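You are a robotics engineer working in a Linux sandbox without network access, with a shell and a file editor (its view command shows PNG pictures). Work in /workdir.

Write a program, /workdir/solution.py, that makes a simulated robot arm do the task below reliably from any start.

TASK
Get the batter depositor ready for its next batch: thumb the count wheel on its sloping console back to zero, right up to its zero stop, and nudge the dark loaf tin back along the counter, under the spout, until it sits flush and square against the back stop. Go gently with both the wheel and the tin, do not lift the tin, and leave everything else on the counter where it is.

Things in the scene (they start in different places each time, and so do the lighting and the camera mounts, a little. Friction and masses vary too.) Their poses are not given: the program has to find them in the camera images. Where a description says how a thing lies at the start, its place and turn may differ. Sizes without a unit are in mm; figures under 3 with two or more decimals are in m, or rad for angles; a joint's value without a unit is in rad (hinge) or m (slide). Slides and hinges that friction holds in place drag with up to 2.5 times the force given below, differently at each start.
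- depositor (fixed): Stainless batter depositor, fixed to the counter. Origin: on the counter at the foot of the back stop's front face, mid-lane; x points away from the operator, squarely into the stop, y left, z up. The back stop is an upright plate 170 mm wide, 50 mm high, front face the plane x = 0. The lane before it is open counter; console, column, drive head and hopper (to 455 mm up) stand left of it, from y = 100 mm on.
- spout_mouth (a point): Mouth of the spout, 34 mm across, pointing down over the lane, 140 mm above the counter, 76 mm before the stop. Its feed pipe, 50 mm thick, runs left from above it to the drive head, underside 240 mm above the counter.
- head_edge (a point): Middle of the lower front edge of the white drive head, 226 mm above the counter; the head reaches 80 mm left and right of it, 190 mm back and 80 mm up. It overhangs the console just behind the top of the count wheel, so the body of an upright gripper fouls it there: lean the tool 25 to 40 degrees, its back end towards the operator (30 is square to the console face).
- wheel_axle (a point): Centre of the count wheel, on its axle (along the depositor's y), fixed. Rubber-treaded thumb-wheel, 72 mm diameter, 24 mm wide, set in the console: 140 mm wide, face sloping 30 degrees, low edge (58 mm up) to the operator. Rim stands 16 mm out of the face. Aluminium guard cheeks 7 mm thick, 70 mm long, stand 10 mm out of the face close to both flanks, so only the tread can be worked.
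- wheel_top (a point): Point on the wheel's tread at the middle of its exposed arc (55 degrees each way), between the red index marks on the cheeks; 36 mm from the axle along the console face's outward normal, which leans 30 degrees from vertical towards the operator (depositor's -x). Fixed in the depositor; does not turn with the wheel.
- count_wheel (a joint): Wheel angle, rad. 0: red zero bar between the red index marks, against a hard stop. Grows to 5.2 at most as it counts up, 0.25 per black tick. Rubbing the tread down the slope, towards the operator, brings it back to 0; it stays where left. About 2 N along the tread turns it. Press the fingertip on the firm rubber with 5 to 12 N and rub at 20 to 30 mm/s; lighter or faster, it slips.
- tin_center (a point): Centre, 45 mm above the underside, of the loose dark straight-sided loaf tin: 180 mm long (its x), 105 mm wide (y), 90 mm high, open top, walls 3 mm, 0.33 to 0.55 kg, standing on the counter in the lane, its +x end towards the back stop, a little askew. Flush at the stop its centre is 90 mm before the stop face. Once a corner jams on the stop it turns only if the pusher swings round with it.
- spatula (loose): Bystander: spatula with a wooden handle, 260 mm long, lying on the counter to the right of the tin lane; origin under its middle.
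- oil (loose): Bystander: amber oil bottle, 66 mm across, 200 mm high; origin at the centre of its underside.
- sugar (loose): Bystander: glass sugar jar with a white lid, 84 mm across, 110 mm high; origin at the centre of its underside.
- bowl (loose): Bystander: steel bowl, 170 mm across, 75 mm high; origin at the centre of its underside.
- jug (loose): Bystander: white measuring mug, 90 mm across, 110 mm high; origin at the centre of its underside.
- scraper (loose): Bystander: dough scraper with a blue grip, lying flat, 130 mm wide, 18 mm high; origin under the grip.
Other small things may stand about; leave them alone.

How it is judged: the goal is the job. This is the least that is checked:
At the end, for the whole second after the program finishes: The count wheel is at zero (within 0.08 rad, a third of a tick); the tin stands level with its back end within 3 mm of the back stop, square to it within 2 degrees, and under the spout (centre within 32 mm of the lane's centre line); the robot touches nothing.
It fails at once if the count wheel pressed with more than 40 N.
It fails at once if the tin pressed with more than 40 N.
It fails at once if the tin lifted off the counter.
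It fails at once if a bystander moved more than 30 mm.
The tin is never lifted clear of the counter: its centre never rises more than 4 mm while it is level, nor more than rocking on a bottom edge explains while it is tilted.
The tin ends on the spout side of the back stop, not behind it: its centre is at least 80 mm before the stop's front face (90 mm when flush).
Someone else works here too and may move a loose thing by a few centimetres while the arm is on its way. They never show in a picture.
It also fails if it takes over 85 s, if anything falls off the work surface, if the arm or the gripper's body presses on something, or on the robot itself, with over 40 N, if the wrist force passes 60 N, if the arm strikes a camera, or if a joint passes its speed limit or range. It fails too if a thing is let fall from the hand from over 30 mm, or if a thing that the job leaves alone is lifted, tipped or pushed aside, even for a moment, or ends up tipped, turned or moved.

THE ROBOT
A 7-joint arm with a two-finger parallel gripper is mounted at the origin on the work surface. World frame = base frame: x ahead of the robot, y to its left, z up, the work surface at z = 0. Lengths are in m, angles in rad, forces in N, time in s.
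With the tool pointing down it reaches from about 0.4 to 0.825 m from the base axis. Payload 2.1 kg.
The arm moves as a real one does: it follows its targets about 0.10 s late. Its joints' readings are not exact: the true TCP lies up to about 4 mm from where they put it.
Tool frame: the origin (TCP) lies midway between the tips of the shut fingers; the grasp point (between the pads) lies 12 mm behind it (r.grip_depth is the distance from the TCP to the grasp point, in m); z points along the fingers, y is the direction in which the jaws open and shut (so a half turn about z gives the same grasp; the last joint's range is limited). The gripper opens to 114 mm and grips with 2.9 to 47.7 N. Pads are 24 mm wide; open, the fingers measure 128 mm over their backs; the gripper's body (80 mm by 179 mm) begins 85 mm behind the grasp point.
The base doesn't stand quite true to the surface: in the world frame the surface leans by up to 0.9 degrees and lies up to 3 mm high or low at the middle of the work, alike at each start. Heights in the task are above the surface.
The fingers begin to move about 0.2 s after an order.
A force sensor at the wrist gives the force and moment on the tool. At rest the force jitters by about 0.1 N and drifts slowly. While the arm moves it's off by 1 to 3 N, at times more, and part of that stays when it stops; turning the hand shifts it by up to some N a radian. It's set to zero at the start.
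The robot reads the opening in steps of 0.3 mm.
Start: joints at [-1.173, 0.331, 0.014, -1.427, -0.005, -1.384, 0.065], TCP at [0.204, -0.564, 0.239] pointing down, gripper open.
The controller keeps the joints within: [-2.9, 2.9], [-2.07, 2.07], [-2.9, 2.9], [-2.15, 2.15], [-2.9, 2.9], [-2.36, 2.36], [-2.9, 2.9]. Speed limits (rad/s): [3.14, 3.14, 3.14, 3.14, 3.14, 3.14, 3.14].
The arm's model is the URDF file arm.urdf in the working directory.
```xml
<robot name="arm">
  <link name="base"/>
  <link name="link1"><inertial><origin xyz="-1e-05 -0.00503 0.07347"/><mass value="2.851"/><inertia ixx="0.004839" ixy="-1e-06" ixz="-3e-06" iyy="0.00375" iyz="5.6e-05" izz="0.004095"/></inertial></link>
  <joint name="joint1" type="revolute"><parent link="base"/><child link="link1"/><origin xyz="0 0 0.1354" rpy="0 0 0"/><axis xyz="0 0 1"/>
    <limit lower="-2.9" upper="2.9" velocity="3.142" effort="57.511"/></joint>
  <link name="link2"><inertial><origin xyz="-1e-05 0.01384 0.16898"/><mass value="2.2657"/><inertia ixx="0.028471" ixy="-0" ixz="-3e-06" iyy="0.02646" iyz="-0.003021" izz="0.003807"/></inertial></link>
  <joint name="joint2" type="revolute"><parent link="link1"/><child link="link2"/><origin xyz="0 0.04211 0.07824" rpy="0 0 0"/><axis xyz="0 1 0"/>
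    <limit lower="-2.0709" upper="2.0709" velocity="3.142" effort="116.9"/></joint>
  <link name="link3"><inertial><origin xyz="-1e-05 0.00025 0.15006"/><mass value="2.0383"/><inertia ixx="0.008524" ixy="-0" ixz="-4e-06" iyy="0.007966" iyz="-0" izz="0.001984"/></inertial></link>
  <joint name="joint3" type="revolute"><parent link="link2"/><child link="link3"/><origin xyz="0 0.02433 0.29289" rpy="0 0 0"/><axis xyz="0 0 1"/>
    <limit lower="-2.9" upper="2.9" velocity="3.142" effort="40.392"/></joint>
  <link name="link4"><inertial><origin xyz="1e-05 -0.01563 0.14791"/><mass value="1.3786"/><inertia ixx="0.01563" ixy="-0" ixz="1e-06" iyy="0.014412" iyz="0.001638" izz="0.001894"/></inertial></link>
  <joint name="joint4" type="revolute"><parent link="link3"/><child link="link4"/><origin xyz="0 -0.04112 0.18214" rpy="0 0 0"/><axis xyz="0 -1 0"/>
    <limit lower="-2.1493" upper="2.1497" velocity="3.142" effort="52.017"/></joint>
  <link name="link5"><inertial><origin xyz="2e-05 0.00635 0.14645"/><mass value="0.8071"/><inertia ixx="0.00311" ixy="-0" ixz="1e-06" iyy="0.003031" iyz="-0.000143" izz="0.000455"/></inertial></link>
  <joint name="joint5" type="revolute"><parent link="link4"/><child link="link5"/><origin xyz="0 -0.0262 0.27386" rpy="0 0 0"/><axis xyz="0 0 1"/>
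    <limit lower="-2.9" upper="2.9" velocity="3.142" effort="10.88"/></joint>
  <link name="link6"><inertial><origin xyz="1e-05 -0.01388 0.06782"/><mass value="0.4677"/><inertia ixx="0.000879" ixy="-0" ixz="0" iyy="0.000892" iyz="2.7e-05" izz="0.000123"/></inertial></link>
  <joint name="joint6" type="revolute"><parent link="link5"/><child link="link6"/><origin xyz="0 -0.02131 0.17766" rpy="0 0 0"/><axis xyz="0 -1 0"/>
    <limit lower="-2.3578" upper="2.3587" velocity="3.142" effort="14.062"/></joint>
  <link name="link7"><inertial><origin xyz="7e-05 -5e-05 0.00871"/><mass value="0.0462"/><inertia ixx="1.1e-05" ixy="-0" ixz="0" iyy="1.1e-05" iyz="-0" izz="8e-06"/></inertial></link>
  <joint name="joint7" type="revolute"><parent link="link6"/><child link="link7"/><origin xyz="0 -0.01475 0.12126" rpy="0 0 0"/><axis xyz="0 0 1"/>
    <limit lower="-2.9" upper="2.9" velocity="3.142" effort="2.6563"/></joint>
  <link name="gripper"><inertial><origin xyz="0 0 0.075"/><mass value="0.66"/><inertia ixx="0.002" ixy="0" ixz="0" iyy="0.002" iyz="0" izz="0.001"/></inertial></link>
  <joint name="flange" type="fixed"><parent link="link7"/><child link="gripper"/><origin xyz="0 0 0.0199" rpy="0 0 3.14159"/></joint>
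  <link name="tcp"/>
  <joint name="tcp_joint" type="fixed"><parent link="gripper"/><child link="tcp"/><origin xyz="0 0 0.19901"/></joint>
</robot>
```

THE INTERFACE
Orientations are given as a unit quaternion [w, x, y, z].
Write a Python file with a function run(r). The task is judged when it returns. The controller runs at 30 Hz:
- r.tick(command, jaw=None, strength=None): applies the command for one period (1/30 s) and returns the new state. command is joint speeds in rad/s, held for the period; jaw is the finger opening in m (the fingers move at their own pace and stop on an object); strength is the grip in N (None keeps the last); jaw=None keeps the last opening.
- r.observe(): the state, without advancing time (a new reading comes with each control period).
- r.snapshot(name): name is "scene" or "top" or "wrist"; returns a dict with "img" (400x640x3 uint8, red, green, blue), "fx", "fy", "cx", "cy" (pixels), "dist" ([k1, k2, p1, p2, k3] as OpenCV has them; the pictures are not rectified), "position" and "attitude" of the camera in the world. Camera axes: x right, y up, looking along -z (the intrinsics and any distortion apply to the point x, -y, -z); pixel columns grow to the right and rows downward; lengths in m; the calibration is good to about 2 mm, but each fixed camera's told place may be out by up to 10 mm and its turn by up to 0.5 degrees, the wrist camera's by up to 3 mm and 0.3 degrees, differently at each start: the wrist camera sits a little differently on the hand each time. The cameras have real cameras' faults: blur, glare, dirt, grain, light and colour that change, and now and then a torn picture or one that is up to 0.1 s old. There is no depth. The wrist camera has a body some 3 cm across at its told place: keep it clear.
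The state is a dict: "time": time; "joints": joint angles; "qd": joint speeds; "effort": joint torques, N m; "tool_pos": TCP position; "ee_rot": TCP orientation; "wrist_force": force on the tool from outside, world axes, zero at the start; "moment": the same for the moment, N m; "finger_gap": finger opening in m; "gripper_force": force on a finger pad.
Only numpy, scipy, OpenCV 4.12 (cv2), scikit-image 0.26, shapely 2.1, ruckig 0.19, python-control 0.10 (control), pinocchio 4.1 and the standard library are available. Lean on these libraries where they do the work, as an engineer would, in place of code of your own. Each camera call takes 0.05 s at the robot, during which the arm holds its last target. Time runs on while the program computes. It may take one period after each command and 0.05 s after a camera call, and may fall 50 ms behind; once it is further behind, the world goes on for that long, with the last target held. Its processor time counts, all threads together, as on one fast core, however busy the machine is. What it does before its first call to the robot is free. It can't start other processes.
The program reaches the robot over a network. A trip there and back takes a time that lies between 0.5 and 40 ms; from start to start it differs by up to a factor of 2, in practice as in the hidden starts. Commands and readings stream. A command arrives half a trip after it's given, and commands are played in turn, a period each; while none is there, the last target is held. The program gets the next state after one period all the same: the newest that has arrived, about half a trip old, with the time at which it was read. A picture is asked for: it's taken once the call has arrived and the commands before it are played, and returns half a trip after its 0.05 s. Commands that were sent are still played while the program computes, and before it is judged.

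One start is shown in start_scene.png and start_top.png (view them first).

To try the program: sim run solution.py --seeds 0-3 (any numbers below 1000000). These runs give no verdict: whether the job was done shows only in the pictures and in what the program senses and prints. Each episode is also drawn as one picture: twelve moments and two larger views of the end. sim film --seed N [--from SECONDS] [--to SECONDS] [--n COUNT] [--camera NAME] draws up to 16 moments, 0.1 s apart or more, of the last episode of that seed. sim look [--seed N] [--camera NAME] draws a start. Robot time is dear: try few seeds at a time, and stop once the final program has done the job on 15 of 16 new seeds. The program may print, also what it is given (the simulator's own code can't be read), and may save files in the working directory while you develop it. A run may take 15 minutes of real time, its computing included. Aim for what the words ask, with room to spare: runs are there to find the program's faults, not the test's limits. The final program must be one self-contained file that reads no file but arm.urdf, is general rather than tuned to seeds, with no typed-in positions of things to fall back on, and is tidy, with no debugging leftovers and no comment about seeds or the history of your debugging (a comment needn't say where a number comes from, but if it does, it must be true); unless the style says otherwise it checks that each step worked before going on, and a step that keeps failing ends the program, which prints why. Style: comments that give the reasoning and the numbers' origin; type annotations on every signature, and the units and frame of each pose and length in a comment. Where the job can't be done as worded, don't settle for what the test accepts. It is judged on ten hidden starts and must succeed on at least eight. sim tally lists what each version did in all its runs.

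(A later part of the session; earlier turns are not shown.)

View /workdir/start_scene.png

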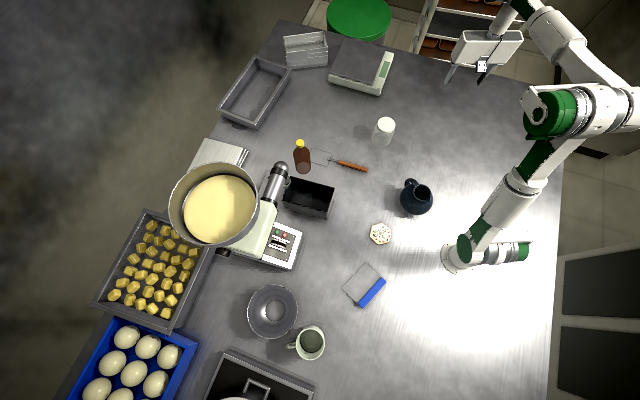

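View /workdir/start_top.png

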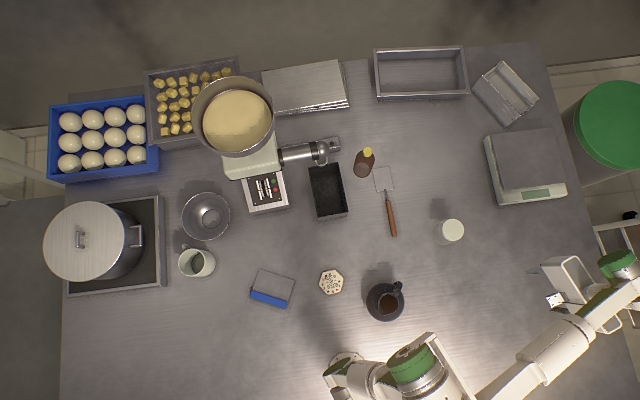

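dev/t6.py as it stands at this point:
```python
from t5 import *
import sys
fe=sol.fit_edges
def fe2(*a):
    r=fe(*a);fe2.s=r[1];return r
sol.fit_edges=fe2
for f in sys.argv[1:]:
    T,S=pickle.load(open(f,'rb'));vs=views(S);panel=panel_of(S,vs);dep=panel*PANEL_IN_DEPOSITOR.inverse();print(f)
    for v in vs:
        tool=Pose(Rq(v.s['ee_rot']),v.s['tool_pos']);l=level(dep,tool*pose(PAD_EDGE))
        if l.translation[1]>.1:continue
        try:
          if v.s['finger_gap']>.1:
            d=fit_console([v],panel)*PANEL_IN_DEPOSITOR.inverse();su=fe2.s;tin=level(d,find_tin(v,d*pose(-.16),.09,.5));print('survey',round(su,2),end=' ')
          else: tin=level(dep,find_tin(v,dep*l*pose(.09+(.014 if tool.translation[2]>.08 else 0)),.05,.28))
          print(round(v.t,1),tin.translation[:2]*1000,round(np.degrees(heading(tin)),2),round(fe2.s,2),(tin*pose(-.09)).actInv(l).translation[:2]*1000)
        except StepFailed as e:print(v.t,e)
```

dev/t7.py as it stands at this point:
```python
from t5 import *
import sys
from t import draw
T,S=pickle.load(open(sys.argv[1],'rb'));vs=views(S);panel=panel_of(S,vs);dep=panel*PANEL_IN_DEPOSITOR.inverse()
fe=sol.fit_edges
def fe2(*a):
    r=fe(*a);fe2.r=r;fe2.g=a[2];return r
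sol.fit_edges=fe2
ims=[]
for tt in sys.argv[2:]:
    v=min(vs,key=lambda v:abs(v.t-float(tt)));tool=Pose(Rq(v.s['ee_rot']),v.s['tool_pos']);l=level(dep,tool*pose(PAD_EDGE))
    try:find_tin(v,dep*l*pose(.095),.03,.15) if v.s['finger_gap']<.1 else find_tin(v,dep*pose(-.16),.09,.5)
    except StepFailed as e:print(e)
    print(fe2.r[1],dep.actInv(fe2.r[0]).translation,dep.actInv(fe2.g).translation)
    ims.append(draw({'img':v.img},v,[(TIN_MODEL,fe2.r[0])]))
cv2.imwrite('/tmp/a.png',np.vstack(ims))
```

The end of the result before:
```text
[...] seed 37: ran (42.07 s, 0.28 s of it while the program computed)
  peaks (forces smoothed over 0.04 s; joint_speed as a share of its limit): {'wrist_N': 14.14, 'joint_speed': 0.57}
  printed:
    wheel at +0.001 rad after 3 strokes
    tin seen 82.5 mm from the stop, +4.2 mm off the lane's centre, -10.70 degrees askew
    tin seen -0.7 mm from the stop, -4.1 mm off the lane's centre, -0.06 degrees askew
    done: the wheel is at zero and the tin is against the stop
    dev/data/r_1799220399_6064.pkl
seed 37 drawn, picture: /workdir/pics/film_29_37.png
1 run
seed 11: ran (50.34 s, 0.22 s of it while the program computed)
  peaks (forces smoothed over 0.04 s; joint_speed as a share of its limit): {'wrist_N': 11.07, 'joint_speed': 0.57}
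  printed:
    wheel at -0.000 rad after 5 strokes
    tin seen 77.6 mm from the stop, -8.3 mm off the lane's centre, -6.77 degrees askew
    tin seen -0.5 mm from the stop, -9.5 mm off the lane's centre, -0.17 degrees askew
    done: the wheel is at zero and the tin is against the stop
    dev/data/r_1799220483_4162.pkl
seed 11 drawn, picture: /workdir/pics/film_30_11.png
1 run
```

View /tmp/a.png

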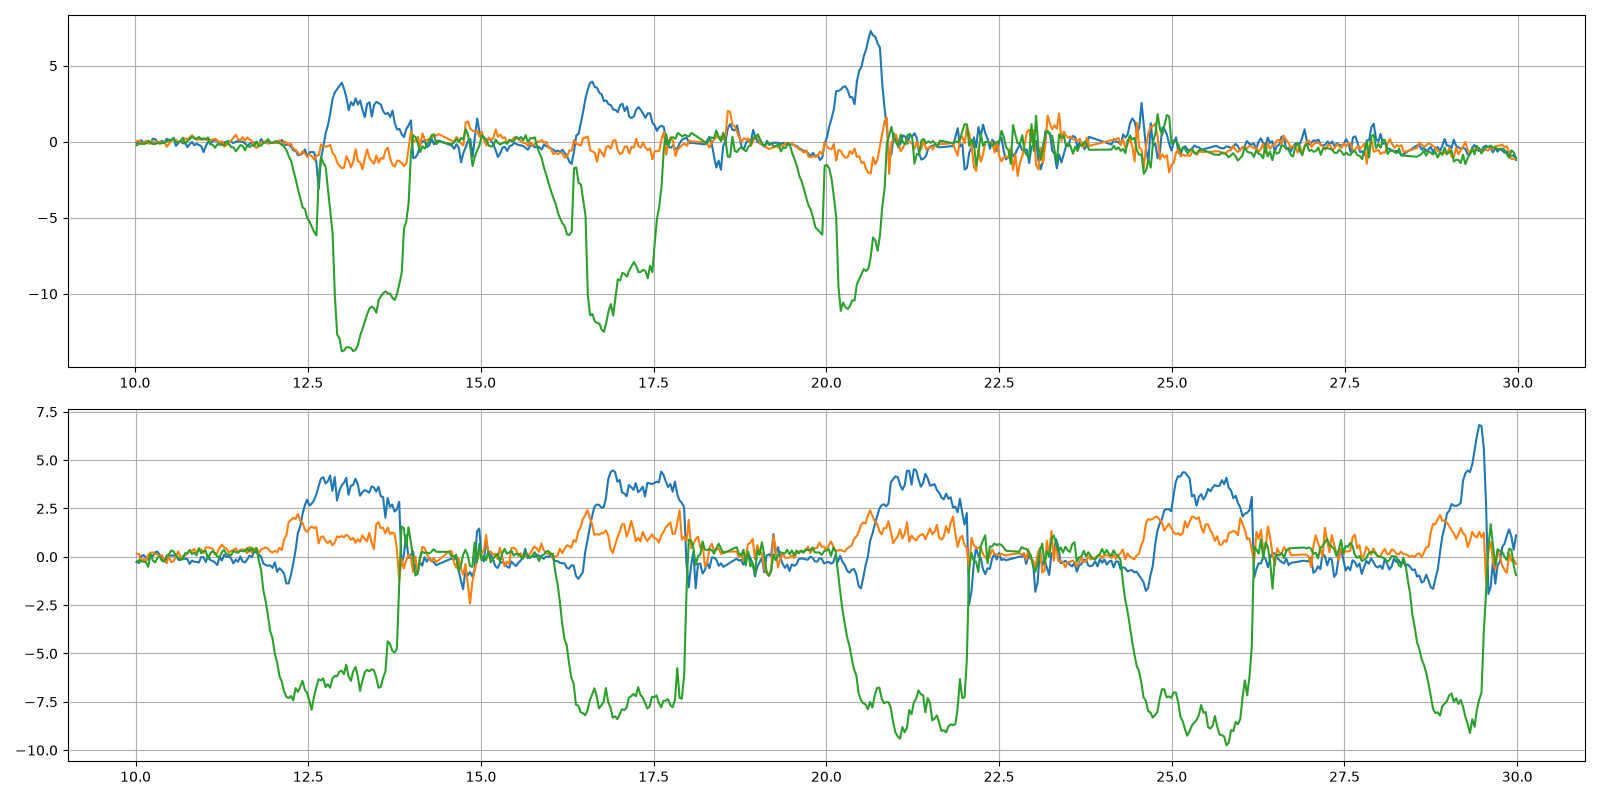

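```bash
cd /workdir; sim run solution.py --seeds 100-107 | grep -v drawn
```

```text
seed 100: ran (41.67 s, 0.21 s of it while the program computed)
  peaks (forces smoothed over 0.04 s; joint_speed as a share of its limit): {'wrist_N': 11.69, 'joint_speed': 0.57}
  printed:
    wheel at +0.002 rad after 3 strokes
    tin seen 60.2 mm from the stop, +1.1 mm off the lane's centre, +9.41 degrees askew
    tin seen -1.1 mm from the stop, +6.1 mm off the lane's centre, +0.02 degrees askew
    done: the wheel is at zero and the tin is against the stop
seed 101: ran (43.3 s, 0.3 s of it while the program computed)
  peaks (forces smoothed over 0.04 s; joint_speed as a share of its limit): {'wrist_N': 10.61, 'joint_speed': 0.57}
  printed:
    wheel at +0.002 rad after 3 strokes
    tin seen 85.6 mm from the stop, +7.9 mm off the lane's centre, -2.32 degrees askew
    tin seen -0.4 mm from the stop, +3.5 mm off the lane's centre, -0.05 degrees askew
    done: the wheel is at zero and the tin is against the stop
seed 102: ran (45.23 s, 0.23 s of it while the program computed)
  peaks (forces smoothed over 0.04 s; joint_speed as a share of its limit): {'wrist_N': 11.73, 'joint_speed': 0.57}
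  printed:
    wheel at +0.002 rad after 4 strokes
    tin seen 77.9 mm from the stop, -1.7 mm off the lane's centre, +1.47 degrees askew
    tin seen -1.4 mm from the stop, +0.1 mm off the lane's centre, +0.07 degrees askew
    done: the wheel is at zero and the tin is against the stop
seed 103: ran (41.79 s, 0.24 s of it while the program computed)
  peaks (forces smoothed over 0.04 s; joint_speed as a share of its limit): {'wrist_N': 10.7, 'joint_speed': 0.57}
  printed:
    wheel at +0.003 rad after 3 strokes
    tin seen 65.2 mm from the stop, -10.9 mm off the lane's centre, +4.19 degrees askew
    tin seen -2.4 mm from the stop, -4.6 mm off the lane's centre, +0.48 degrees askew
    done: the wheel is at zero and the tin is against the stop
seed 104: ran (78.02 s, 0.43 s of it while the program computed)
  peaks (forces smoothed over 0.04 s; joint_speed as a share of its limit): {'wrist_N': 10.47, 'joint_speed': 0.57}
  printed:
    wheel at -0.001 rad after 5 strokes
    tin seen 92.7 mm from the stop, +4.8 mm off the lane's centre, -1.99 degrees askew
    tin seen 6.8 mm from the stop, +0.7 mm off the lane's centre, -0.17 degrees askew
    tin seen 7.0 mm from the stop, +0.5 mm off the lane's centre, -0.25 degrees askew
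    tin seen 7.0 mm from the stop, +0.3 mm off the lane's centre, -0.20 degrees askew
    stopped: the tin does not sit under the spout, flush and square against the stop
seed 105: ran (42.71 s, 0.24 s of it while the program computed)
  peaks (forces smoothed over 0.04 s; joint_speed as a share of its limit): {'wrist_N': 12.62, 'joint_speed': 0.57}
  printed:
    wheel at -0.000 rad after 3 strokes
    tin seen 94.2 mm from the stop, +2.4 mm off the lane's centre, -5.19 degrees askew
    tin seen -1.3 mm from the stop, -1.4 mm off the lane's centre, +0.06 degrees askew
    done: the wheel is at zero and the tin is against the stop
seed 106: ran (41.91 s, 0.19 s of it while the program computed)
  peaks (forces smoothed over 0.04 s; joint_speed as a share of its limit): {'wrist_N': 12.22, 'joint_speed': 0.57}
  printed:
    wheel at +0.000 rad after 3 strokes
    tin seen 60.1 mm from the stop, -10.0 mm off the lane's centre, -6.97 degrees askew
    tin seen -1.0 mm from the stop, -12.0 mm off the lane's centre, +0.13 degrees askew
    done: the wheel is at zero and the tin is against the stop
seed 107: ran (46.89 s, 0.29 s of it while the program computed)
  peaks (forces smoothed over 0.04 s; joint_speed as a share of its limit): {'wrist_N': 12.84, 'joint_speed': 0.57}
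  printed:
    wheel at +0.000 rad after 4 strokes
    tin seen 106.9 mm from the stop, +0.6 mm off the lane's centre, +4.10 degrees askew
    tin seen -1.2 mm from the stop, +3.1 mm off the lane's centre, +0.20 degrees askew
    done: the wheel is at zero and the tin is against the stop
8 run
```

```bash
cd /workdir; ls -t pics/film*_104.png; (cat solution.py; echo "LAST_PUSH_START=45"; cat dev/rec.py) > dev/exp.py; sim run dev/exp.py --seeds 104; f=$(ls dev/data/r_* | tail -1); python dev/t6.py $f | grep survey; python dev/t7.py $f 30 60; cp $(ls -tr pics/film*_104.png | head -1) /tmp/c.png
```

View /tmp/a.png

View /tmp/c.png

```text
pics/film_38_104.png
seed 104: ran (51.0 s, 0.21 s of it while the program computed)
  peaks (forces smoothed over 0.04 s; joint_speed as a share of its limit): {'wrist_N': 10.47, 'joint_speed': 0.57}
  printed:
    wheel at -0.001 rad after 5 strokes
    tin seen 92.7 mm from the stop, +4.8 mm off the lane's centre, -1.99 degrees askew
    tin seen 6.8 mm from the stop, +0.7 mm off the lane's centre, -0.17 degrees askew
    stopped: the tin does not sit under the spout, flush and square against the stop
    dev/data/r_1799220845_8442.pkl
seed 104 drawn, picture: /workdir/pics/film_39_104.png
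1 run
survey 0.84 32.4 [-182.6828    4.8306] -1.99 0.82 [71.9757 20.9486]
the tin's rim matches only 45% of its edges
0.44680851063829785 [-0.0771  0.1975 -0.001 ] [-0.0817  0.197   0.    ]
0.8867924528301887 [-0.0953 -0.0012  0.0015] [-0.0945  0.0013  0.    ]
```

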